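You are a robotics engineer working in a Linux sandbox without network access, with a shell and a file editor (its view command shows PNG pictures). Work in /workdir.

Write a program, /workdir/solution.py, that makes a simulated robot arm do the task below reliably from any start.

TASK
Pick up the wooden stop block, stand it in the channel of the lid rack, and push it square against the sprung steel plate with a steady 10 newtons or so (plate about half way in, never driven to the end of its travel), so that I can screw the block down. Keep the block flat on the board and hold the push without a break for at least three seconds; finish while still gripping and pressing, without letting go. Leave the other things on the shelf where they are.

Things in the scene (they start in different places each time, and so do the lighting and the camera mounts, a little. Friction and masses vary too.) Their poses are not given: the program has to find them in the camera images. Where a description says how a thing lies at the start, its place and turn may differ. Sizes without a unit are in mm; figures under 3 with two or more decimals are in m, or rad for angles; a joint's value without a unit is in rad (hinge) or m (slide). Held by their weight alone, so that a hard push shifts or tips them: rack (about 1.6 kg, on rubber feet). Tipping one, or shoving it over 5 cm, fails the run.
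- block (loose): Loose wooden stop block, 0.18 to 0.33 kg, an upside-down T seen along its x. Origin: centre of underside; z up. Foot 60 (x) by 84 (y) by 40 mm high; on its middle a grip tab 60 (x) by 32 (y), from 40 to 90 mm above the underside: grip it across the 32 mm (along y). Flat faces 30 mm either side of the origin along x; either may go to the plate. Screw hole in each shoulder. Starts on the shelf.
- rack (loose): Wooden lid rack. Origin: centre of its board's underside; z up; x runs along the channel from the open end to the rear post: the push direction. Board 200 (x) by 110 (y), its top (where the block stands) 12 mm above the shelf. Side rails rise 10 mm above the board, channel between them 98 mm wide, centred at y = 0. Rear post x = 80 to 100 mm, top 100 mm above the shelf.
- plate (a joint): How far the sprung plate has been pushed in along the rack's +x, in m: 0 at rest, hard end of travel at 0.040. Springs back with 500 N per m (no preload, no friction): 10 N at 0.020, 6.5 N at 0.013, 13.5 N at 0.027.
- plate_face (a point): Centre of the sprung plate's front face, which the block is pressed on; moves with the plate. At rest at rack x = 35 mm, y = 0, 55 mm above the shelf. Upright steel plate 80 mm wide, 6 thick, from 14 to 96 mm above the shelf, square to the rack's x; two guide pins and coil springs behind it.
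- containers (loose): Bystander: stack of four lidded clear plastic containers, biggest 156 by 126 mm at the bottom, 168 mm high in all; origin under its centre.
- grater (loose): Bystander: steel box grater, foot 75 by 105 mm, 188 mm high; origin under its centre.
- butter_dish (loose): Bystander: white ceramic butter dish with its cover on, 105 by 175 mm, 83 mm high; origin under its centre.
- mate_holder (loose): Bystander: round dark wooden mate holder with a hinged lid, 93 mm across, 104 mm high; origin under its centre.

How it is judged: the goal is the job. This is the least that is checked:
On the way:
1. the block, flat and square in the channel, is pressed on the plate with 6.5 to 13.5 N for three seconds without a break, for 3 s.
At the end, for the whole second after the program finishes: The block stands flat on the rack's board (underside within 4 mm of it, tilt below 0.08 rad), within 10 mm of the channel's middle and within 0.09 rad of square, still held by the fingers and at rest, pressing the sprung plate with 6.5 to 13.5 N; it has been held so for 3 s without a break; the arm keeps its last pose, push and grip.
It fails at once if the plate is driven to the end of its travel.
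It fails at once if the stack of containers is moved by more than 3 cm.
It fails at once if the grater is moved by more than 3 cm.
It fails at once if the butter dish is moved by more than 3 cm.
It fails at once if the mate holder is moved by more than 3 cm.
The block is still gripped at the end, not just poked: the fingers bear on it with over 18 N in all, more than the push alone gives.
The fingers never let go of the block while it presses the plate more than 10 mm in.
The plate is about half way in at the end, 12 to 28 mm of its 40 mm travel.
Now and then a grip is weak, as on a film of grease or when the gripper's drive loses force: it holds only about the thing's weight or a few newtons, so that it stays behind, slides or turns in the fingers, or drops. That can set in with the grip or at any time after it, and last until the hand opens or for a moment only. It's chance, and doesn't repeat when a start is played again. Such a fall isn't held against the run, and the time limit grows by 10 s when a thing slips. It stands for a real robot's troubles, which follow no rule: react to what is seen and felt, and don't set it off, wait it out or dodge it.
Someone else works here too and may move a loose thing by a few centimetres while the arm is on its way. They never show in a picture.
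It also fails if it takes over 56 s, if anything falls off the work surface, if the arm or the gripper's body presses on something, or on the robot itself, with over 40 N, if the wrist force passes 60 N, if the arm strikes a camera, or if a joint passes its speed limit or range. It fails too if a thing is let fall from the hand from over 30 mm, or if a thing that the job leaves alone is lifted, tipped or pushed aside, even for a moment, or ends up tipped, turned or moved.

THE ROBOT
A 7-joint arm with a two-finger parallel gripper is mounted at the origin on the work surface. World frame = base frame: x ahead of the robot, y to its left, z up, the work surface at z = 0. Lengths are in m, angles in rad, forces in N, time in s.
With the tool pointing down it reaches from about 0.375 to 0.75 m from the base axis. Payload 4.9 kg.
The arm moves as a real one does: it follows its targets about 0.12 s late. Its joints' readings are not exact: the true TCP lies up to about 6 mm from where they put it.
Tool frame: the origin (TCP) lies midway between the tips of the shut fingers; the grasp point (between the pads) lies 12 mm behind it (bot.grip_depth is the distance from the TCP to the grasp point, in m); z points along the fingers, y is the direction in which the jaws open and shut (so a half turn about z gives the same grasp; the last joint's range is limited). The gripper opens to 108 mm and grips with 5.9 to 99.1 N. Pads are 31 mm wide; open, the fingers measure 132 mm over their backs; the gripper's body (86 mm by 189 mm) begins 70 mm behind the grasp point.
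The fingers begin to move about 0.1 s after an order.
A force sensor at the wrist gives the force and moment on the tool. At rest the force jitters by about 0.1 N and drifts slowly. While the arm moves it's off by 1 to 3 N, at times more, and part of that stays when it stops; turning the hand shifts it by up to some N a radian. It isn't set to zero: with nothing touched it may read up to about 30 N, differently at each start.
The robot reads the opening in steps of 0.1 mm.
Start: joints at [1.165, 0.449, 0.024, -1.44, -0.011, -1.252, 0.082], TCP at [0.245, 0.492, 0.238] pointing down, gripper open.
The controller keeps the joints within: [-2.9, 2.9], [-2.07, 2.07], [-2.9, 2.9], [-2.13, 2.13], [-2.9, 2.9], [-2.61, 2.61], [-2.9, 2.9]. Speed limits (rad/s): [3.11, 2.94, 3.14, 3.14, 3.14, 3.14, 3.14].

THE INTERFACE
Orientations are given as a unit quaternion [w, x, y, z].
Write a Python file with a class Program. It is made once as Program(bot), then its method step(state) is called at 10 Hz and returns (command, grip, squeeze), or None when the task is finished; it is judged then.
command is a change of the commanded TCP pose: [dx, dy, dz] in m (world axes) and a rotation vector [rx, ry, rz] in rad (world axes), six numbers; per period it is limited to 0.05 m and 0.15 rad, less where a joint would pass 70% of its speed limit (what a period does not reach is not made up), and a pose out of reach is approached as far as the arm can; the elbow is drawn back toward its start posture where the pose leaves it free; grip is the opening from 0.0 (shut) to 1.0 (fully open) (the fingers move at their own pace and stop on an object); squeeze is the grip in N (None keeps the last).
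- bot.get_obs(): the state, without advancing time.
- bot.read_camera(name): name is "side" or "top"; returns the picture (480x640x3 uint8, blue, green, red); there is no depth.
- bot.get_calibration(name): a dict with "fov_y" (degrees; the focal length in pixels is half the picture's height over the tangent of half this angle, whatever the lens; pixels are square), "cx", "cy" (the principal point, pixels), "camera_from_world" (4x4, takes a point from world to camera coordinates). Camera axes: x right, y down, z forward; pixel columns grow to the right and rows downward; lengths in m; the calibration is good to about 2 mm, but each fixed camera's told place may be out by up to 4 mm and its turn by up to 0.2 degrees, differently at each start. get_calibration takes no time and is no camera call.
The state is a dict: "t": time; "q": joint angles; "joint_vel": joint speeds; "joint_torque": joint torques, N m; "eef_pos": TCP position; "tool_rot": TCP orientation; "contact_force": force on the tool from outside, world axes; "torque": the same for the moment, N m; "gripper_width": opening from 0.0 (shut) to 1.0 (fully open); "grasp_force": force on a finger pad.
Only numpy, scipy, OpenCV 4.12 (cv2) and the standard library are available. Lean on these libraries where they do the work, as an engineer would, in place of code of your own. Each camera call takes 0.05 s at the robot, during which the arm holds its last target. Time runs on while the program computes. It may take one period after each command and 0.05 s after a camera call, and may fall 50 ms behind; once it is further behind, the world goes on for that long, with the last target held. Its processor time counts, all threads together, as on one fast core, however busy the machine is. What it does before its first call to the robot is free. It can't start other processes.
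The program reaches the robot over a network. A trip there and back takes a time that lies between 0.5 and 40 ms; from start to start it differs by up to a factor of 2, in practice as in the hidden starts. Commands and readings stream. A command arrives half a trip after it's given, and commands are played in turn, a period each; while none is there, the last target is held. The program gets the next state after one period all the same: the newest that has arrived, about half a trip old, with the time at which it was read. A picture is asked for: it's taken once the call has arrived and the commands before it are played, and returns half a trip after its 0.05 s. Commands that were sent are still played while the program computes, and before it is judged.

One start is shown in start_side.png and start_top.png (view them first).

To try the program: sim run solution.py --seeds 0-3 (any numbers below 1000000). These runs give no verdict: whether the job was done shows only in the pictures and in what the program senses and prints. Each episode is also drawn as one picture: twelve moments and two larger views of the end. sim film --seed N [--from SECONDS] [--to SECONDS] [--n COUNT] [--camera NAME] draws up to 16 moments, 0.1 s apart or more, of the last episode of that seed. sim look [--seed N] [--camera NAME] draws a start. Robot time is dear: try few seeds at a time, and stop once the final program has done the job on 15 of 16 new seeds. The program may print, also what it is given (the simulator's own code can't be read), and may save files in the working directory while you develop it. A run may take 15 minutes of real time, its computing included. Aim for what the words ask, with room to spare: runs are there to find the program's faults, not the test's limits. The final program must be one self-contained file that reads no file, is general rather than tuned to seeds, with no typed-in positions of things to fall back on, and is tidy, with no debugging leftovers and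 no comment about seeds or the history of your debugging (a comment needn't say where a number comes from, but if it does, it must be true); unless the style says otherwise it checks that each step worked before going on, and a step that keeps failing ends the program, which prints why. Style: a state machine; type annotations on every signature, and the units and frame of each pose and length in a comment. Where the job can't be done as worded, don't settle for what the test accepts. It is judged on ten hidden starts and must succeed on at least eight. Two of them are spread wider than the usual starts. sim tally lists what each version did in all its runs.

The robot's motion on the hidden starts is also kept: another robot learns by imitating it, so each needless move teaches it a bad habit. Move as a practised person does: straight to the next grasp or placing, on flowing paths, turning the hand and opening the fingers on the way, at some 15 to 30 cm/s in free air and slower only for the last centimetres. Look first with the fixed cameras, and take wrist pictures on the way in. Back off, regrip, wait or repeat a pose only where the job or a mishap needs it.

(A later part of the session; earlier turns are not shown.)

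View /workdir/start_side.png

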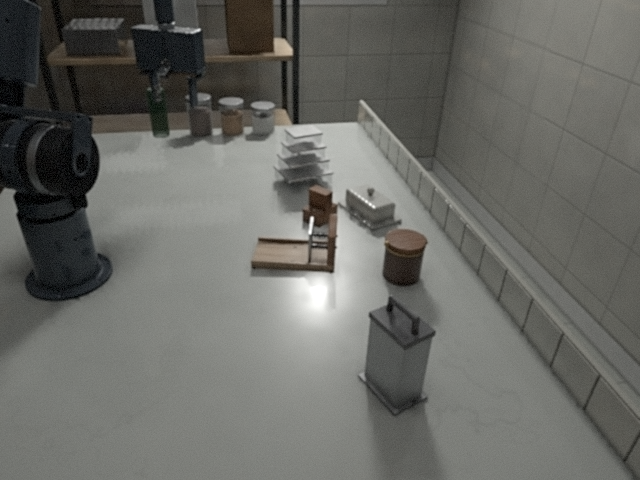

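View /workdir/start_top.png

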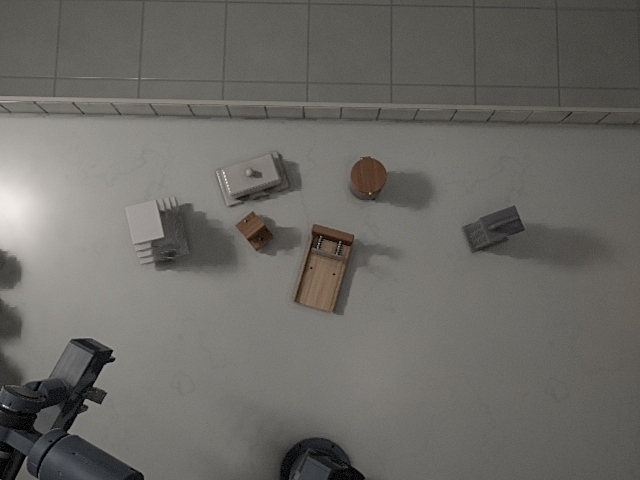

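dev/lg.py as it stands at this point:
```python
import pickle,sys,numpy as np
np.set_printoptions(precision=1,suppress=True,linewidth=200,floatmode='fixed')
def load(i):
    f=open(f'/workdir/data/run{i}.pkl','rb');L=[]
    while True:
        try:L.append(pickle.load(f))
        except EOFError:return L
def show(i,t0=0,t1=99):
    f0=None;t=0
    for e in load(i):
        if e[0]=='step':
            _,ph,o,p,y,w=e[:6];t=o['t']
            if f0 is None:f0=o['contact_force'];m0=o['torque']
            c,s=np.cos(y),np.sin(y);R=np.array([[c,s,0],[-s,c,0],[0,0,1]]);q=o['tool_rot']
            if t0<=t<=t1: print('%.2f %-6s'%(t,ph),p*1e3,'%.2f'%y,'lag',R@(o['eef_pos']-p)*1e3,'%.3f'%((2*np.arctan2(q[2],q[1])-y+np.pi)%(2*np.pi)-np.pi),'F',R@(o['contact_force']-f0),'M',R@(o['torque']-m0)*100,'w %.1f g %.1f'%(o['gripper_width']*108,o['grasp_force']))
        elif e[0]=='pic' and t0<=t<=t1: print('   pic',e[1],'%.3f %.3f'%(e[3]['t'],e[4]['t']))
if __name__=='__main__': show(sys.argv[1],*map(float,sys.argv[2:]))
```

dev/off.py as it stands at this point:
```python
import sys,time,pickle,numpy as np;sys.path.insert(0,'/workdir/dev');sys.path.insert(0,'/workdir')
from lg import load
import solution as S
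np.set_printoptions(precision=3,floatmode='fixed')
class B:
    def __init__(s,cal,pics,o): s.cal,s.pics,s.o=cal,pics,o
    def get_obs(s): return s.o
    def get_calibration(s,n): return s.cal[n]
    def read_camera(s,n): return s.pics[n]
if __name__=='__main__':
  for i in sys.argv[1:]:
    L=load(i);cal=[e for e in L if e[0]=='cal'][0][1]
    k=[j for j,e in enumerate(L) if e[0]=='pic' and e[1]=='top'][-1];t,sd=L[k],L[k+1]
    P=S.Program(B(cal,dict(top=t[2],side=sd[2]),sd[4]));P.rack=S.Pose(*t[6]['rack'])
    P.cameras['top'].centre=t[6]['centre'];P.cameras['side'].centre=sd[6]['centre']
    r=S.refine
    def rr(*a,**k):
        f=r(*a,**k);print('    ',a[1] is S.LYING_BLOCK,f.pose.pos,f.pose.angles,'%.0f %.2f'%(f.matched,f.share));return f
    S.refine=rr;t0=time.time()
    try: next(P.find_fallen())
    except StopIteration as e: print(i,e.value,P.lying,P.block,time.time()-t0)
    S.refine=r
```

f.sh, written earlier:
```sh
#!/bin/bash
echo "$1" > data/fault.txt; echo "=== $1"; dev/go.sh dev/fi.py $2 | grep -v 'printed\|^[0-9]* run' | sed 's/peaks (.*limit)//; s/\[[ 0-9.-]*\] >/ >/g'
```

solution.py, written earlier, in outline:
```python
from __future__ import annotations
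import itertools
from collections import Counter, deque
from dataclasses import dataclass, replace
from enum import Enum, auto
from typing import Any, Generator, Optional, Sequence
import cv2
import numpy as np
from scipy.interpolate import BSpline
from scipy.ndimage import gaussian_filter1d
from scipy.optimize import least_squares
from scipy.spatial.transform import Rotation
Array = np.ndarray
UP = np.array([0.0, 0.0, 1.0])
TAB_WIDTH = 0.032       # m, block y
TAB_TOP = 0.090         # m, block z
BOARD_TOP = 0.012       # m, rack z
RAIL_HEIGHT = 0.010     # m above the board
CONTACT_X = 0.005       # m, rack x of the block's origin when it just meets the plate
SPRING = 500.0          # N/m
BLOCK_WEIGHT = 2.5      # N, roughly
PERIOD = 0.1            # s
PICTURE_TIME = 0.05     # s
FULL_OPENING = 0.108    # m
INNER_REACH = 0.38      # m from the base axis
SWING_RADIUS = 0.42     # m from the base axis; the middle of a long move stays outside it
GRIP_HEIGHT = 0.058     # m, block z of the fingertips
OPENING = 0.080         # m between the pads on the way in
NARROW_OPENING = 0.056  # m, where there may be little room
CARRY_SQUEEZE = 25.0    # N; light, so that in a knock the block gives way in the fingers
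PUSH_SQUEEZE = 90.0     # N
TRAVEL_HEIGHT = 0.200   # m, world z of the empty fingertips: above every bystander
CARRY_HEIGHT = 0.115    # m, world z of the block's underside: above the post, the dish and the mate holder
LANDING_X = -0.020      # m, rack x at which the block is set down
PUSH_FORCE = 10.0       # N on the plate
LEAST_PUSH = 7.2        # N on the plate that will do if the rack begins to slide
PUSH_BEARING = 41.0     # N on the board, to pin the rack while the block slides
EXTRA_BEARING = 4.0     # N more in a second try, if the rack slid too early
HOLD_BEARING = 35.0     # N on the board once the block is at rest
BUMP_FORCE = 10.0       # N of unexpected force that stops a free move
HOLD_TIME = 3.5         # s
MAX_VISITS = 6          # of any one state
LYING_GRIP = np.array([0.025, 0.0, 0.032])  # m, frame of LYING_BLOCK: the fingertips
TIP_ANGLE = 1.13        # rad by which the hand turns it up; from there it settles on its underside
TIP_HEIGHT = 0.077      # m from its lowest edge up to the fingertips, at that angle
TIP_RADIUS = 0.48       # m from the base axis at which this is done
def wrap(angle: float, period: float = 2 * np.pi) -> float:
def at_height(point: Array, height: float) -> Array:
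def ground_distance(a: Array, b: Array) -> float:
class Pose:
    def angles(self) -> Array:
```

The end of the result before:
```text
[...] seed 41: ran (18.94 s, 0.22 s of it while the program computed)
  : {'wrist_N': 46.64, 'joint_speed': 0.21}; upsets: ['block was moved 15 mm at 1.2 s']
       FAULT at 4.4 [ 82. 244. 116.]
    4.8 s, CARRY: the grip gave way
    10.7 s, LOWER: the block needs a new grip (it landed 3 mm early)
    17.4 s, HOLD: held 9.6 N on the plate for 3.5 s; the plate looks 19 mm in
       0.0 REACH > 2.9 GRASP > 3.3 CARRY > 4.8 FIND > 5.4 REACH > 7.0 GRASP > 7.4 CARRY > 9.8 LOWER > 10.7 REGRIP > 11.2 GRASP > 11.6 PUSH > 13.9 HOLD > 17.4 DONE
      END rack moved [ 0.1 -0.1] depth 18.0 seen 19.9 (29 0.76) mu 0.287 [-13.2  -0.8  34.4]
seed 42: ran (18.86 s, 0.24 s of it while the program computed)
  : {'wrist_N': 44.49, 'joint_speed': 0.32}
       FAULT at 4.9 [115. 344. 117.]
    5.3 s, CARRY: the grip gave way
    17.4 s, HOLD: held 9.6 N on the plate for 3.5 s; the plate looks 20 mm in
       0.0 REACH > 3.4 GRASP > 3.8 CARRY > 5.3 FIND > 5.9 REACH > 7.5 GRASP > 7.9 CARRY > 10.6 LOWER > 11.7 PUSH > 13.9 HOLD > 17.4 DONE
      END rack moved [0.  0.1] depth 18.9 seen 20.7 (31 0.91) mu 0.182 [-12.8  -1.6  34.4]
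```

```bash
cd /workdir && cat > dev/gap.py <<'EOF'
import sys,numpy as np,glob;sys.path.insert(0,'/workdir/dev')
from lg import load
for i in range(0,43):
    try: L=[e for e in load(i) if e[0]=='step']
    except Exception: continue
    out=[];zg=None
    for a,b in zip(L,L[1:]):
        if a[1]=='GRASP' and b[1]=='CARRY': zg=b[2]['eef_pos'][2];pg=b[2]['eef_pos']
        if a[1]=='LOWER' and b[1]!='LOWER' and zg: out.append('%.1f(%s d%.2f)'%((b[2]['eef_pos'][2]-zg-.012)*1e3,b[1],np.linalg.norm(pg-b[2]['eef_pos'])))
    if out: print(i,*out,end=' | ')
EOF
python3 dev/gap.py; echo; python3 dev/lg.py 41 6.9 10.9 | cut -c1-150
```

```text
0 0.6(PUSH d0.35) | 1 0.8(PUSH d0.36) | 2 0.1(PUSH d0.44) | 3 0.3(PUSH d0.46) | 4 -0.1(PUSH d0.40) | 5 0.9(PUSH d0.38) | 6 0.5(PUSH d0.34) | 7 0.3(REGRIP d0.33) | 8 0.8(PUSH d0.27) | 9 0.2(PUSH d0.51) | 10 0.0(PUSH d0.51) | 11 -0.2(PUSH d0.35) | 12 1.0(PUSH d0.30) | 13 0.5(PUSH d0.23) | 14 0.4(PUSH d0.40) | 15 0.3(PUSH d0.34) | 16 0.2(PUSH d0.22) | 17 0.5(PUSH d0.44) | 18 0.0(PUSH d0.43) | 19 -0.4(PUSH d0.45) | 20 -0.5(PUSH d0.38) | 21 5.7(REGRIP d0.45) | 22 0.6(PUSH d0.46) | 23 0.7(PUSH d0.38) | 24 0.6(PUSH d0.47) | 26 0.4(PUSH d0.24) | 27 -0.3(PUSH d0.26) | 28 0.9(PUSH d0.48) | 31 0.5(PUSH d0.26) | 33 0.7(PUSH d0.28) | 34 0.8(PUSH d0.37) | 35 0.9(PUSH d0.33) | 36 0.4(PUSH d0.53) | 37 0.6(PUSH d0.23) | 38 0.9(PUSH d0.42) | 39 0.0(PUSH d0.26) | 40 0.8(PUSH d0.31) | 41 2.7(REGRIP d0.11) | 42 0.6(PUSH d0.20) | 
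6.96 GRASP  [471.7 -23.2  58.0] 0.31 lag [0.2 0.0 7.0] 0.000 F [-0.1  0.4  0.1] M [ 2.5 -0.7  2.4] w 76.3 g 0.0
7.06 GRASP  [471.7 -23.2  58.0] 0.31 lag [0.1 0.1 2.4] 0.000 F [ 0.2 -0.4  0.1] M [ 3.0 -1.1  2.9] w 64.5 g 0.0
7.16 GRASP  [471.7 -23.2  58.0] 0.31 lag [-0.1  0.1  0.3] 0.000 F [-0.1 -0.1  0.1] M [ 3.0 -1.8  2.7] w 51.5 g 0.0
7.26 GRASP  [471.7 -23.2  58.0] 0.31 lag [0.1 0.2 0.1] -0.000 F [-0.1 -0.1  0.1] M [ 3.4 -1.6  2.3] w 38.3 g 0.0
   pic side 7.358 7.450
7.36 CARRY  [471.7 -23.2  62.4] 0.31 lag [ 0.4  0.8 -4.4] 0.000 F [-0.5  1.4  6.0] M [48.2 -1.7  2.6] w 32.2 g 24.8
7.55 CARRY  [471.6 -23.3  74.8] 0.31 lag [  0.5   0.6 -16.8] -0.001 F [0.0 1.0 0.4] M [ 41.6 -12.8   4.7] w 32.2 g 24.8
7.65 CARRY  [471.4 -24.0  95.2] 0.31 lag [ -0.2   1.3 -35.7] -0.000 F [-0.5 -0.6 -3.0] M [-0.4 -0.6  1.6] w 32.2 g 24.8
7.75 CARRY  [470.9 -26.2 122.3] 0.31 lag [  0.2   3.4 -54.9] -0.002 F [ 0.2  0.2 -3.3] M [ 4.3 -2.4  1.4] w 32.2 g 24.8
7.85 CARRY  [469.6 -30.9 148.4] 0.31 lag [  3.1   6.8 -64.8] -0.004 F [ 1.4 -1.1 -4.8] M [ 0.9 -7.4  2.7] w 32.2 g 24.8
7.95 CARRY  [467.6 -38.3 165.9] 0.32 lag [  7.0  11.9 -58.9] -0.003 F [ 0.9  1.7 -2.8] M [ 5.8 -2.5  3.4] w 32.2 g 24.8
8.05 CARRY  [465.2 -47.2 172.7] 0.32 lag [ 11.1  17.0 -39.1] -0.002 F [ 1.5  0.8 -0.5] M [ 8.6 -3.4  2.0] w 32.2 g 24.8
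8.15 CARRY  [461.9 -59.6 173.0] 0.32 lag [ 15.6  22.5 -16.9] -0.001 F [-0.5  0.2 -0.8] M [ 8.4 -3.2  3.9] w 32.1 g 20.3
8.25 CARRY  [456.5 -79.7 173.0] 0.32 lag [22.6 32.7 -3.9] -0.001 F [-0.0  0.3 -0.4] M [ 6.8 -2.1  3.7] w 32.1 g 25.0
8.35 CARRY  [ 450.0 -104.0  173.0] 0.32 lag [30.0 44.3 -0.2] 0.000 F [ 0.7 -0.1 -2.0] M [15.1 -5.0  3.2] w 32.1 g 25.0
8.45 CARRY  [ 445.4 -120.9  169.9] 0.32 lag [30.3 44.7  2.9] 0.003 F [ 0.0  1.8 -3.6] M [10.5 -7.2  3.2] w 32.1 g 25.0
   pic side 8.550 8.642
8.55 CARRY  [ 444.7 -127.7  161.2] 0.32 lag [20.3 32.4 11.3] 0.004 F [ 0.1  0.6 -2.1] M [ 2.3 -0.3  1.3] w 32.1 g 25.0
8.74 CARRY  [ 444.5 -129.5  146.1] 0.32 lag [ 3.3  7.7 24.4] -0.001 F [-1.0 -1.6 -1.6] M [-6.9 13.4  2.8] w 32.1 g 25.0
8.84 CARRY  [ 444.5 -129.5  132.7] 0.31 lag [ 2.5  4.1 33.3] 0.004 F [-0.3 -0.6  0.0] M [ 3.6 -0.2  3.8] w 32.1 g 25.0
8.94 CARRY  [ 444.5 -129.5  121.8] 0.31 lag [ 1.4  1.1 32.6] 0.004 F [ 0.1 -0.3 -0.7] M [-1.7 -2.2  2.0] w 32.1 g 25.0
9.04 CARRY  [ 444.5 -129.5  112.9] 0.31 lag [ 0.2  0.4 27.1] 0.002 F [-0.2 -0.0 -2.0] M [1.7 1.0 2.6] w 32.1 g 25.0
9.14 CARRY  [ 444.5 -129.5  105.6] 0.31 lag [-0.1  0.6 21.9] 0.002 F [-0.2  0.0 -2.6] M [ 3.1 -1.1  1.8] w 32.1 g 25.0
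9.24 CARRY  [ 444.5 -129.5   99.6] 0.31 lag [ 0.0  0.5 17.9] 0.001 F [ 0.6 -0.1 -2.5] M [ 3.2 -1.7  3.3] w 32.1 g 25.0
9.34 CARRY  [ 444.5 -129.5   94.8] 0.31 lag [ 0.1  0.4 14.8] 0.001 F [ 0.5 -0.9 -2.9] M [4.6 0.3 2.6] w 32.1 g 25.0
9.44 CARRY  [ 444.5 -129.5   90.8] 0.31 lag [ 0.1  0.1 12.3] 0.000 F [-0.1 -1.0 -2.2] M [ 2.3 -0.3  2.9] w 32.1 g 25.0
9.54 CARRY  [ 444.5 -129.5   87.5] 0.31 lag [ 0.1  0.1 10.1] 0.000 F [ 0.3  0.2 -2.9] M [ 4.1 -1.8  2.6] w 32.1 g 25.0
9.64 CARRY  [ 444.5 -129.5   84.9] 0.31 lag [ 0.1 -0.0  8.3] 0.000 F [ 0.3 -0.4 -2.0] M [ 2.3 -0.8  3.5] w 32.1 g 25.0
9.74 CARRY  [ 444.5 -129.5   83.0] 0.31 lag [ 0.1 -0.0  6.5] 0.000 F [ 0.4 -0.0 -2.3] M [ 2.9 -2.6  3.1] w 32.1 g 25.0
9.84 LOWER  [ 444.5 -129.5   81.6] 0.31 lag [ 0.1 -0.0  4.9] -0.000 F [-0.3 -0.2 -2.2] M [ 1.9 -1.3  2.9] w 32.1 g 25.0
9.94 LOWER  [ 444.5 -129.5   80.2] 0.31 lag [0.1 0.0 4.0] 0.000 F [-0.0 -0.0 -1.7] M [ 2.9 -1.0  2.4] w 32.1 g 25.0
10.04 LOWER  [ 444.5 -129.5   78.8] 0.31 lag [0.1 0.0 3.7] 0.000 F [-0.2 -0.6 -1.9] M [2.3 0.1 2.1] w 32.1 g 25.0
10.14 LOWER  [ 444.5 -129.5   77.4] 0.31 lag [0.1 0.0 3.7] 0.000 F [-0.2 -0.6 -1.8] M [ 1.9 -1.4  2.7] w 32.1 g 25.0
10.24 LOWER  [ 444.5 -129.5   76.0] 0.31 lag [0.2 0.0 3.7] 0.000 F [ 0.1 -0.1 -2.2] M [ 2.0 -0.6  2.7] w 32.1 g 25.0
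10.34 LOWER  [ 444.5 -129.5   74.6] 0.31 lag [0.2 0.1 3.6] -0.000 F [-0.3 -0.3 -2.1] M [1.7 0.1 2.4] w 32.1 g 25.0
10.44 LOWER  [ 444.5 -129.5   73.2] 0.31 lag [0.1 0.1 3.6] -0.000 F [-0.5 -0.0 -1.9] M [4.9 0.2 3.8] w 32.1 g 25.0
10.54 LOWER  [ 444.5 -129.5   71.8] 0.31 lag [0.1 0.1 3.6] -0.000 F [-0.1 -0.2 -2.4] M [ 4.3 -1.2  2.8] w 32.1 g 25.0
10.64 LOWER  [ 444.5 -129.5   70.9] 0.31 lag [0.1 0.1 3.1] -0.000 F [-0.1  0.0 -2.3] M [ 3.9 -1.0  2.4] w 32.1 g 25.0
10.74 REGRIP [ 444.5 -129.5   72.7] 0.31 lag [0.3 0.1 0.0] -0.000 F [ 1.1  2.6 15.4] M [88.9  5.7  0.4] w 32.1 g 25.0
10.84 REGRIP [ 444.5 -129.5   72.7] 0.31 lag [ 0.8  0.0 -0.2] -0.000 F [ 0.6  3.0 18.7] M [96.1 29.1 -1.0] w 32.1 g 25.0
```

```bash
cd /workdir && dev/f.sh "dict(kind='weak',state='CARRY',n=9,len=999)" 43 | grep -v drawn; dev/f.sh "dict(kind='weak',state='GRASP',n=0,len=999)" 44 | grep -v drawn; dev/f.sh "dict(kind='weak',state='HOLD',n=15,len=999)" 45 | grep -v drawn; dev/f.sh "dict(kind='bias',dy=-.011)" 46 | grep -v drawn
```

```bash
cd /workdir && cat > dev/look48.py <<'EOF'
import sys,pickle,time,numpy as np;sys.path.insert(0,'/workdir/dev');sys.path.insert(0,'/workdir')
from lg import load
from off import B
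import solution as S, solution_v7 as V
o=[e for e in load(42) if e[0]=='step'][0][2]
for i in range(48):
    d=pickle.load(open(f'data/{i}.pkl','rb'));R=[]
    for M in(S,V):
        P=M.Program(B(dict(top=d['cal_top'],side=d['cal_side']),dict(top=d['top'][0],side=d['side'][0]),o));t=time.time()
        try: next(P.steps);r='yield'
        except StopIteration as e: r=e.value.name
        R.append((r,P.rack,P.block,time.time()-t))
    a,b=R
    print(i,a[0],'%.1f %.1f %.2fs'%(np.linalg.norm(a[1].pos-b[1].pos)*1e3,np.linalg.norm(a[2].pos-b[2].pos)*1e3,a[3]),end=' | ')
EOF
python3 dev/look48.py
```

```text
=== dict(kind='weak',state='CARRY',n=9,len=999)
seed 43: ran (19.36 s, 0.28 s of it while the program computed)
  : {'wrist_N': 43.63, 'joint_speed': 0.32}
       FAULT at 4.6 [148. 252. 111.]
    4.9 s, CARRY: the grip gave way
    6.2 s, CARRY: the block has slid 2 mm and turned -0.01 rad in the fingers
    9.3 s, LOWER: the block needs a new grip (it landed 0 mm early)
    17.9 s, HOLD: held 9.5 N on the plate for 3.5 s; the plate looks 19 mm in
       0.0 REACH > 3.3 GRASP > 3.7 CARRY > 7.4 LOWER > 9.3 FIND > 10.6 REACH > 11.8 GRASP > 12.2 PUSH > 14.3 HOLD > 17.9 DONE
      END rack moved [-0.   0.1] depth 17.5 seen 19.4 (6 0.17) mu 0.162 [-12.9  -1.5  33.9]
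=== dict(kind='weak',state='GRASP',n=0,len=999)
seed 44: ran (17.46 s, 0.22 s of it while the program computed)
  : {'wrist_N': 44.34, 'joint_speed': 0.17}
       FAULT at 3.3 [165. 322.   7.]
    4.3 s, GRASP: no firm grip on the tab (32 mm, 6 N)
    15.9 s, HOLD: held 9.7 N on the plate for 3.5 s; the plate looks 22 mm in
       0.0 REACH > 3.3 GRASP > 4.3 FIND > 4.8 REACH > 5.0 GRASP > 5.5 CARRY > 8.8 LOWER > 10.0 PUSH > 12.4 HOLD > 15.9 DONE
      END rack moved [0.1 0. ] depth 22.6 seen 22.7 (30 0.70) mu 0.219 [-13.4  -1.8  35.2]
=== dict(kind='weak',state='HOLD',n=15,len=999)
seed 45: ran (27.12 s, 0.38 s of it while the program computed)
  : {'wrist_N': 43.74, 'joint_speed': 0.21}
    5.6 s, CARRY: the block has slid 11 mm and turned -0.04 rad in the fingers
    8.0 s, LOWER: the block needs a new grip (it landed 11 mm early)
       FAULT at 12.6 [24. -3. 12.]
    12.7 s, HOLD: the push was broken
    17.0 s, PUSH: the block gives way in the fingers
    25.6 s, HOLD: held 9.7 N on the plate for 3.5 s; the plate looks 19 mm in
       0.0 REACH > 3.5 GRASP > 3.9 CARRY > 6.8 LOWER > 8.0 REGRIP > 8.7 GRASP > 9.1 PUSH > 11.2 HOLD > 12.7 EASE_OFF > 13.5 FIND > 14.8 REACH > 16.0 GRASP > 16.4 PUSH > 17.0 EASE_OFF > 17.6 FIND > 18.9 REACH > 20.1 GRASP > 20.5 PUSH > 22.1 HOLD > 25.6 DONE
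      END rack moved [0.1 0.2] depth 18.5 seen 18.4 (38 0.96) mu 0.180 [-12.8  -2.2  34.7]
=== dict(kind='bias',dy=-.011)
seed 46: ran (17.36 s, 0.16 s of it while the program computed)
  : {'wrist_N': 45.27, 'joint_speed': 0.19}
    6.2 s, CARRY: the block has slid 3 mm and turned -0.00 rad in the fingers
    8.0 s, LOWER: the block may stand on a rail; moving it over
    15.9 s, HOLD: held 9.5 N on the plate for 3.5 s; the plate looks 21 mm in
       0.0 REACH > 3.2 GRASP > 3.6 CARRY > 7.5 LOWER > 10.2 PUSH > 12.4 HOLD > 15.9 DONE
      END rack moved [0.1 0.2] depth 20.4 seen 20.5 (30 0.90) mu 0.255 [-13.1  -1.1  34.7]
```

```text
0 REACH 0.0 0.0 0.17s | 1 REACH 0.0 0.0 0.16s | 2 REACH 0.0 0.0 0.17s | 3 REACH 0.0 0.0 0.17s | 4 REACH 0.0 0.0 0.18s | 5 REACH 0.0 0.0 0.19s | 6 REACH 0.0 0.0 0.19s | 7 REACH 0.0 0.0 0.17s | 8 REACH 0.0 0.0 0.19s | 9 REACH 0.0 0.0 0.17s | 10 REACH 0.0 0.0 0.17s | 11 REACH 0.0 0.0 0.18s | 12 REACH 0.0 0.0 0.19s | 13 REACH 0.0 0.0 0.17s | 14 REACH 0.0 0.0 0.17s | 15 REACH 0.0 0.0 0.17s | 16 REACH 0.0 0.0 0.18s | 17 REACH 0.0 0.0 0.17s | 18 REACH 0.0 0.0 0.18s | 19 REACH 0.0 0.0 0.17s | 20 REACH 0.0 0.0 0.17s | 21 REACH 0.0 0.0 0.17s | 22 REACH 0.0 0.0 0.17s | 23 REACH 0.0 0.0 0.17s | 24 REACH 0.0 0.0 0.17s | 25 REACH 0.0 0.0 0.17s | 26 REACH 0.0 0.0 0.17s | 27 REACH 0.0 0.0 0.17s | 28 REACH 0.0 0.0 0.18s | 29 REACH 0.0 0.0 0.17s | 30 REACH 0.0 0.0 0.17s | 31 REACH 0.0 0.0 0.17s | 32 REACH 0.0 0.0 0.17s | 33 REACH 0.0 0.0 0.17s | 34 REACH 0.0 0.0 0.17s | 35 REACH 0.0 0.0 0.18s | 36 REACH 0.0 0.0 0.17s | 37 REACH 0.0 0.0 0.18s | 38 REACH 0.0 0.0 0.18s | 39 REACH 0.0 0.0 0.17s | 40 REACH 0.0 0.0 0.18s | 41 REACH 0.0 0.0 0.17s | 42 REACH 0.0 0.0 0.17s | 43 REACH 0.0 0.0 0.17s | 44 REACH 0.0 0.0 0.18s | 45 REACH 0.0 0.0 0.17s | 46 REACH 0.0 0.0 0.17s | 47 REACH 0.0 0.0 0.17s |
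```

```bash
cd /workdir && python3 dev/lg.py 45 16.0 17.6 | cut -c1-150; python3 dev/lg.py 45 20.4 22.4 | cut -c1-150; python3 dev/lg.py 46 3.3 7 | cut -c1-150
```

```text
16.02 GRASP  [ 573.0 -161.2   70.0] 0.32 lag [ 0.1 -0.0  7.9] 0.000 F [ 0.1 -0.4 -0.1] M [  1.1  13.7 -17.8] w 76.3 g 0.0
16.12 GRASP  [ 573.0 -161.2   70.0] 0.32 lag [0.1 0.0 2.8] 0.000 F [ 0.3 -0.6 -0.5] M [ -1.0  12.9 -16.2] w 64.5 g 0.0
16.22 GRASP  [ 573.0 -161.2   70.0] 0.32 lag [-0.2  0.2  0.3] 0.000 F [ 0.0 -0.2 -0.1] M [  2.8  13.8 -17.4] w 51.5 g 0.0
16.32 GRASP  [ 573.0 -161.2   70.0] 0.32 lag [0.1 0.1 0.1] 0.000 F [-0.0 -0.1  0.5] M [  2.6  12.1 -16.3] w 38.3 g 0.0
16.42 PUSH   [ 574.0 -160.9   69.1] 0.32 lag [-0.9 -0.0  1.0] -0.000 F [-0.2  0.0  1.3] M [ 10.7  14.6 -17.5] w 32.1 g 25.0
16.52 PUSH   [ 575.8 -160.2   68.2] 0.32 lag [-2.8 -0.1  1.9] -0.000 F [-0.0 -0.6  0.9] M [  0.2  12.9 -16.0] w 31.8 g 90.0
16.62 PUSH   [ 578.7 -159.3   67.5] 0.32 lag [-5.8 -0.1  2.6] -0.001 F [-2.9  0.5  9.9] M [ 22.9  77.6 -15.1] w 31.8 g 90.0
16.72 PUSH   [ 581.5 -158.3   66.9] 0.32 lag [-7.7 -0.4  3.1] -0.001 F [-5.2  1.5 16.7] M [ 56.1 101.6 -14.1] w 31.8 g 90.0
16.82 PUSH   [ 584.4 -157.3   66.5] 0.32 lag [-8.5 -1.2  3.4] -0.002 F [-6.0  1.3 22.4] M [ 73.9 125.2 -14.0] w 31.8 g 90.0
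16.92 PUSH   [ 587.2 -156.4   66.2] 0.32 lag [-8.5 -1.7  3.7] -0.002 F [-6.2  0.7 27.3] M [ 79.4 143.0 -11.5] w 31.8 g 90.0
17.02 EASE_OFF [ 583.8 -158.1   67.5] 0.32 lag [-1.7 -1.4  2.1] -0.002 F [-1.4 -2.2  6.1] M [-14.6  49.0 -15.9] w 31.8 g 85.1
17.12 EASE_OFF [ 579.2 -160.5   69.3] 0.32 lag [ 6.5  0.1 -1.7] -0.002 F [-2.0 -2.5  5.3] M [-27.5  49.2 -22.0] w 31.8 g 74.9
17.22 EASE_OFF [ 575.6 -162.3   70.6] 0.32 lag [10.6  1.0 -3.6] -0.001 F [ 0.6 -0.6  2.6] M [ -0.6  -6.6 -22.6] w 31.8 g 74.8
17.32 EASE_OFF [ 575.6 -162.3   70.6] 0.32 lag [ 6.7  2.0 -3.4] 0.001 F [-0.3 -0.1 -2.8] M [  5.8  12.5 -17.1] w 31.8 g 74.8
17.42 EASE_OFF [ 575.6 -162.3   70.6] 0.32 lag [ 2.1  1.4 -1.6] 0.001 F [-0.0  0.6 -2.4] M [  1.9  17.8 -18.0] w 31.8 g 74.8
17.52 EASE_OFF [ 575.6 -162.3   70.6] 0.32 lag [0.2 0.0 0.2] -0.000 F [-0.1  0.2 -2.0] M [ -3.8  17.9 -16.9] w 31.8 g 74.8
20.43 GRASP  [ 571.5 -161.8   70.0] 0.32 lag [ 0.1 -0.0  0.1] 0.000 F [-0.1 -0.1  0.3] M [  1.1  13.6 -16.0] w 38.3 g 0.0
20.52 PUSH   [ 572.5 -161.5   69.1] 0.32 lag [-0.9 -0.1  1.0] -0.000 F [-0.3 -0.3  0.9] M [  1.2  17.3 -15.8] w 32.1 g 25.0
20.62 PUSH   [ 574.4 -160.8   68.2] 0.32 lag [-2.9 -0.1  1.9] -0.000 F [-0.2 -0.4  0.9] M [ -1.8  13.8 -16.1] w 31.8 g 90.0
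20.73 PUSH   [ 577.2 -159.9   67.5] 0.32 lag [-5.8 -0.1  2.6] -0.001 F [-3.4  0.9  9.9] M [ 24.4  74.6 -15.6] w 31.8 g 90.0
20.82 PUSH   [ 580.1 -158.9   66.9] 0.32 lag [-7.5 -0.4  3.1] -0.002 F [-4.6  1.4 16.6] M [ 41.3 112.5 -14.5] w 31.8 g 90.0
20.93 PUSH   [ 582.9 -158.0   66.6] 0.32 lag [-8.5 -1.0  3.4] -0.002 F [-6.2  1.3 22.8] M [ 69.8 136.5 -14.6] w 31.8 g 90.0
21.02 PUSH   [ 585.8 -157.0   66.3] 0.32 lag [-8.6 -1.7  3.7] -0.003 F [-6.3  0.3 27.5] M [ 73.9 152.9 -13.1] w 31.8 g 90.0
21.12 PUSH   [ 588.6 -156.1   66.1] 0.32 lag [-8.5 -2.0  3.8] -0.003 F [-7.3  0.4 31.2] M [ 78.8 179.3 -11.8] w 31.8 g 90.0
21.23 PUSH   [ 591.5 -155.2   66.0] 0.32 lag [-9.0 -2.2  3.9] -0.003 F [-9.4  1.0 33.6] M [ 86.8 214.1  -4.8] w 31.8 g 90.0
21.32 PUSH   [ 594.3 -154.2   65.9] 0.32 lag [-9.4 -2.4  4.0] -0.003 F [-11.3   1.1  36.2] M [ 91.6 242.7   1.3] w 31.8 g 90.0
21.43 PUSH   [ 596.6 -153.5   65.9] 0.32 lag [-9.3 -2.5  4.0] -0.003 F [-12.7   1.0  37.2] M [ 94.1 270.0   3.4] w 31.8 g 90.0
21.52 PUSH   [ 597.9 -153.0   65.9] 0.32 lag [-8.1 -2.7  4.0] -0.003 F [-14.4   1.6  38.2] M [ 94.2 297.1   5.7] w 31.8 g 90.0
21.62 PUSH   [ 598.7 -152.7   65.9] 0.32 lag [-6.7 -2.8  3.9] -0.003 F [-15.6   1.6  39.8] M [ 95.3 321.2   4.8] w 31.8 g 90.0
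21.73 PUSH   [ 599.3 -152.5   66.0] 0.32 lag [-5.7 -2.8  3.9] -0.003 F [-16.5   1.0  40.5] M [ 94.5 338.8   6.0] w 31.8 g 90.0
21.82 PUSH   [ 599.8 -152.3   66.0] 0.32 lag [-5.3 -2.9  3.8] -0.003 F [-17.0   0.8  39.8] M [ 92.4 345.6   6.3] w 31.8 g 90.0
21.93 PUSH   [ 600.2 -152.2   66.0] 0.32 lag [-5.1 -2.9  3.8] -0.003 F [-17.1   1.1  39.4] M [ 88.4 345.8   5.7] w 31.8 g 90.0
22.02 PUSH   [ 600.2 -152.2   66.1] 0.32 lag [-4.6 -2.9  3.8] -0.003 F [-17.3   0.8  38.8] M [ 86.0 347.8   4.5] w 31.8 g 90.0
22.12 HOLD   [ 599.3 -152.5   66.6] 0.32 lag [-3.2 -2.9  3.3] -0.003 F [-17.4   0.9  38.6] M [ 85.7 351.7   5.9] w 31.8 g 90.0
22.23 HOLD   [ 599.1 -152.5   66.7] 0.32 lag [-2.7 -2.9  3.2] -0.003 F [-17.6   0.7  38.4] M [ 80.4 349.9   5.1] w 31.8 g 90.0
22.32 HOLD   [ 598.9 -152.6   66.9] 0.32 lag [-2.5 -2.9  3.0] -0.003 F [-16.6   0.1  38.7] M [ 69.2 331.4   3.1] w 31.8 g 90.0
3.30 GRASP  [602.8 229.6  58.0] 1.22 lag [ 0.1 -0.1  3.2] 0.000 F [ 0.5 -0.2 -0.5] M [ 0.1 -1.6  1.0] w 63.4 g 0.0
3.40 GRASP  [602.8 229.6  58.0] 1.22 lag [-0.2  0.2  0.2] -0.000 F [ 0.2  0.0 -0.3] M [1.8 0.4 1.1] w 50.4 g 0.0
3.50 GRASP  [602.8 229.6  58.0] 1.22 lag [-0.0  0.0 -0.1] -0.000 F [0.0 1.2 1.1] M [27.1  5.5  0.7] w 37.2 g 0.4
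   pic side 3.600 3.683
3.60 CARRY  [602.8 229.5  62.4] 1.22 lag [ 0.0 -0.0 -4.5] -0.000 F [-0.2  1.2  4.1] M [42.2 14.6  1.9] w 32.1 g 24.9
3.78 CARRY  [602.7 229.2  74.8] 1.22 lag [  0.4   0.0 -16.9] -0.000 F [-0.1  0.3 -1.7] M [10.3  4.5  1.9] w 32.1 g 24.9
3.88 CARRY  [602.2 227.8  95.1] 1.22 lag [  1.3   0.7 -35.5] 0.004 F [ 0.4 -0.1 -3.6] M [ 0.4 -1.9  0.9] w 32.1 g 24.9
3.98 CARRY  [600.6 223.2 121.9] 1.20 lag [  5.5   1.4 -53.7] 0.029 F [-0.0  0.1 -4.0] M [ 1.4 -2.9  1.4] w 32.1 g 24.9
4.08 CARRY  [597.3 213.8 147.1] 1.16 lag [ 14.8   1.8 -61.6] 0.064 F [ 1.7 -0.9 -3.7] M [ 0.2 -8.8  1.4] w 32.1 g 24.9
4.18 CARRY  [592.8 200.8 163.3] 1.12 lag [ 25.7   3.3 -54.0] 0.085 F [ 1.1 -0.5 -3.9] M [ 2.2 -9.3  1.9] w 32.1 g 24.9
4.28 CARRY  [587.3 184.8 171.4] 1.08 lag [ 35.7   5.6 -36.3] 0.092 F [ 1.7 -0.3 -1.6] M [  3.8 -10.2   1.8] w 32.1 g 24.9
4.38 CARRY  [580.1 164.2 172.9] 1.04 lag [ 45.7   8.4 -16.7] 0.102 F [ 0.3 -0.3  0.0] M [ 2.7 -9.2  0.2] w 32.1 g 24.9
4.48 CARRY  [571.1 138.1 172.9] 0.98 lag [56.7 14.2 -4.6] 0.127 F [ 1.8  1.4 -1.1] M [ 3.2 -9.1  0.8] w 32.1 g 24.9
4.58 CARRY  [562.0 111.6 172.9] 0.91 lag [62.1 21.1 -0.8] 0.151 F [ 1.1  1.2 -0.4] M [ 3.8 -8.6  0.8] w 32.1 g 24.9
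4.68 CARRY  [552.8  85.2 172.9] 0.84 lag [63.1 26.8 -0.3] 0.167 F [-1.8 -0.1 -1.8] M [ 2.6 -7.9  0.2] w 32.1 g 24.9
4.78 CARRY  [543.6  58.7 172.9] 0.76 lag [61.1 31.4 -0.0] 0.176 F [ 0.3 -1.2 -1.3] M [ 0.7 -2.8  0.3] w 32.1 g 24.9
4.88 CARRY  [534.5  32.2 172.9] 0.69 lag [58.5 35.6  0.2] 0.181 F [ 0.5  0.2 -1.3] M [-0.2 -2.2  2.2] w 32.1 g 24.9
4.98 CARRY  [525.3   5.8 172.9] 0.61 lag [55.7 39.9  0.3] 0.184 F [-0.2 -0.1 -3.1] M [-0.9 -1.4  1.9] w 32.1 g 24.9
5.08 CARRY  [516.2 -20.7 172.9] 0.54 lag [52.6 44.0  0.3] 0.184 F [ 0.7  1.4 -3.2] M [-0.2 -2.3  0.8] w 32.1 g 24.9
5.18 CARRY  [507.0 -47.2 172.9] 0.47 lag [49.4 47.7  0.3] 0.181 F [-0.9  0.6 -2.4] M [-0.3 -1.6  1.7] w 32.1 g 24.9
5.28 CARRY  [497.9 -73.6 172.9] 0.40 lag [46.0 51.0  0.2] 0.177 F [ 0.5  0.0 -3.1] M [-1.1 -1.8  1.8] w 32.1 g 24.9
5.38 CARRY  [ 488.7 -100.1  172.9] 0.33 lag [42.5 54.0  0.2] 0.169 F [ 0.1  2.1 -1.6] M [-1.9 -2.1  2.5] w 32.1 g 24.9
5.48 CARRY  [ 479.5 -126.5  172.9] 0.27 lag [39.2 56.5  0.2] 0.160 F [ 0.8  0.3 -2.3] M [-1.1 -1.5  3.0] w 32.1 g 24.9
5.58 CARRY  [ 470.4 -153.0  172.9] 0.22 lag [36.1 58.6  0.2] 0.147 F [ 0.4 -0.4 -2.1] M [-2.0 -1.5  1.6] w 32.1 g 24.9
5.68 CARRY  [ 461.2 -179.5  172.9] 0.17 lag [33.3 60.3  0.3] 0.130 F [-1.7 -0.5 -2.0] M [-3.5 -2.1  2.5] w 32.1 g 24.9
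5.78 CARRY  [ 452.1 -205.9  172.9] 0.14 lag [31.2 61.4  0.3] 0.109 F [ 1.4  0.3 -2.2] M [-2.7 -2.7  3.4] w 32.1 g 24.9
5.88 CARRY  [ 443.0 -232.1  172.3] 0.12 lag [29.7 61.9  1.2] 0.078 F [-0.2 -2.0 -3.3] M [-2.7  1.3  3.1] w 32.1 g 24.9
5.98 CARRY  [ 435.4 -253.9  169.2] 0.12 lag [27.5 57.5  4.3] 0.038 F [-1.3  0.7 -2.1] M [-3.4 -1.8  2.8] w 32.1 g 24.9
6.08 CARRY  [ 430.8 -267.2  163.0] 0.12 lag [21.5 45.1 10.2] 0.011 F [ 0.4 -0.1 -3.1] M [-7.0 -2.7  3.1] w 32.1 g 24.9
   pic side 6.183 6.267
6.18 CARRY  [ 432.6 -264.5  160.1] 0.12 lag [ 7.7 19.8 11.2] -0.001 F [-0.2 -1.9 -1.9] M [-16.4   6.3   2.6] w 32.1 g 24.9
6.37 CARRY  [ 434.8 -261.1  149.0] 0.12 lag [-6.3 -5.1 14.7] -0.007 F [-1.6 -1.7 -3.0] M [-20.1  14.4   2.7] w 32.1 g 24.9
6.47 CARRY  [ 434.9 -260.9  135.5] 0.12 lag [-3.9 -4.9 26.2] -0.003 F [-0.2 -1.1 -1.5] M [-7.9 -0.5  3.9] w 32.1 g 24.9
6.57 CARRY  [ 434.9 -260.9  124.6] 0.12 lag [-0.2 -1.6 30.1] 0.002 F [ 1.0 -0.1 -2.1] M [ 1.9 -7.9  3.5] w 32.1 g 24.9
6.67 CARRY  [ 434.9 -260.9  115.6] 0.12 lag [ 1.1  1.0 26.5] 0.004 F [ 0.7  0.4 -2.9] M [ 1.7 -7.5  3.2] w 32.1 g 24.9
6.77 CARRY  [ 434.9 -260.9  108.3] 0.12 lag [ 0.5  1.3 21.1] 0.003 F [ 0.1 -0.0 -2.7] M [-2.2 -2.0  3.3] w 32.1 g 24.9
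6.87 CARRY  [ 434.9 -260.9  102.3] 0.12 lag [ 0.1  0.7 17.0] 0.001 F [ 0.2  0.0 -3.5] M [-3.4 -1.4  3.6] w 32.1 g 24.9
6.97 CARRY  [ 434.9 -260.9   97.4] 0.12 lag [-0.0  0.3 14.1] 0.000 F [ 0.5  0.5 -2.4] M [-4.3 -2.3  2.6] w 32.1 g 24.9
```

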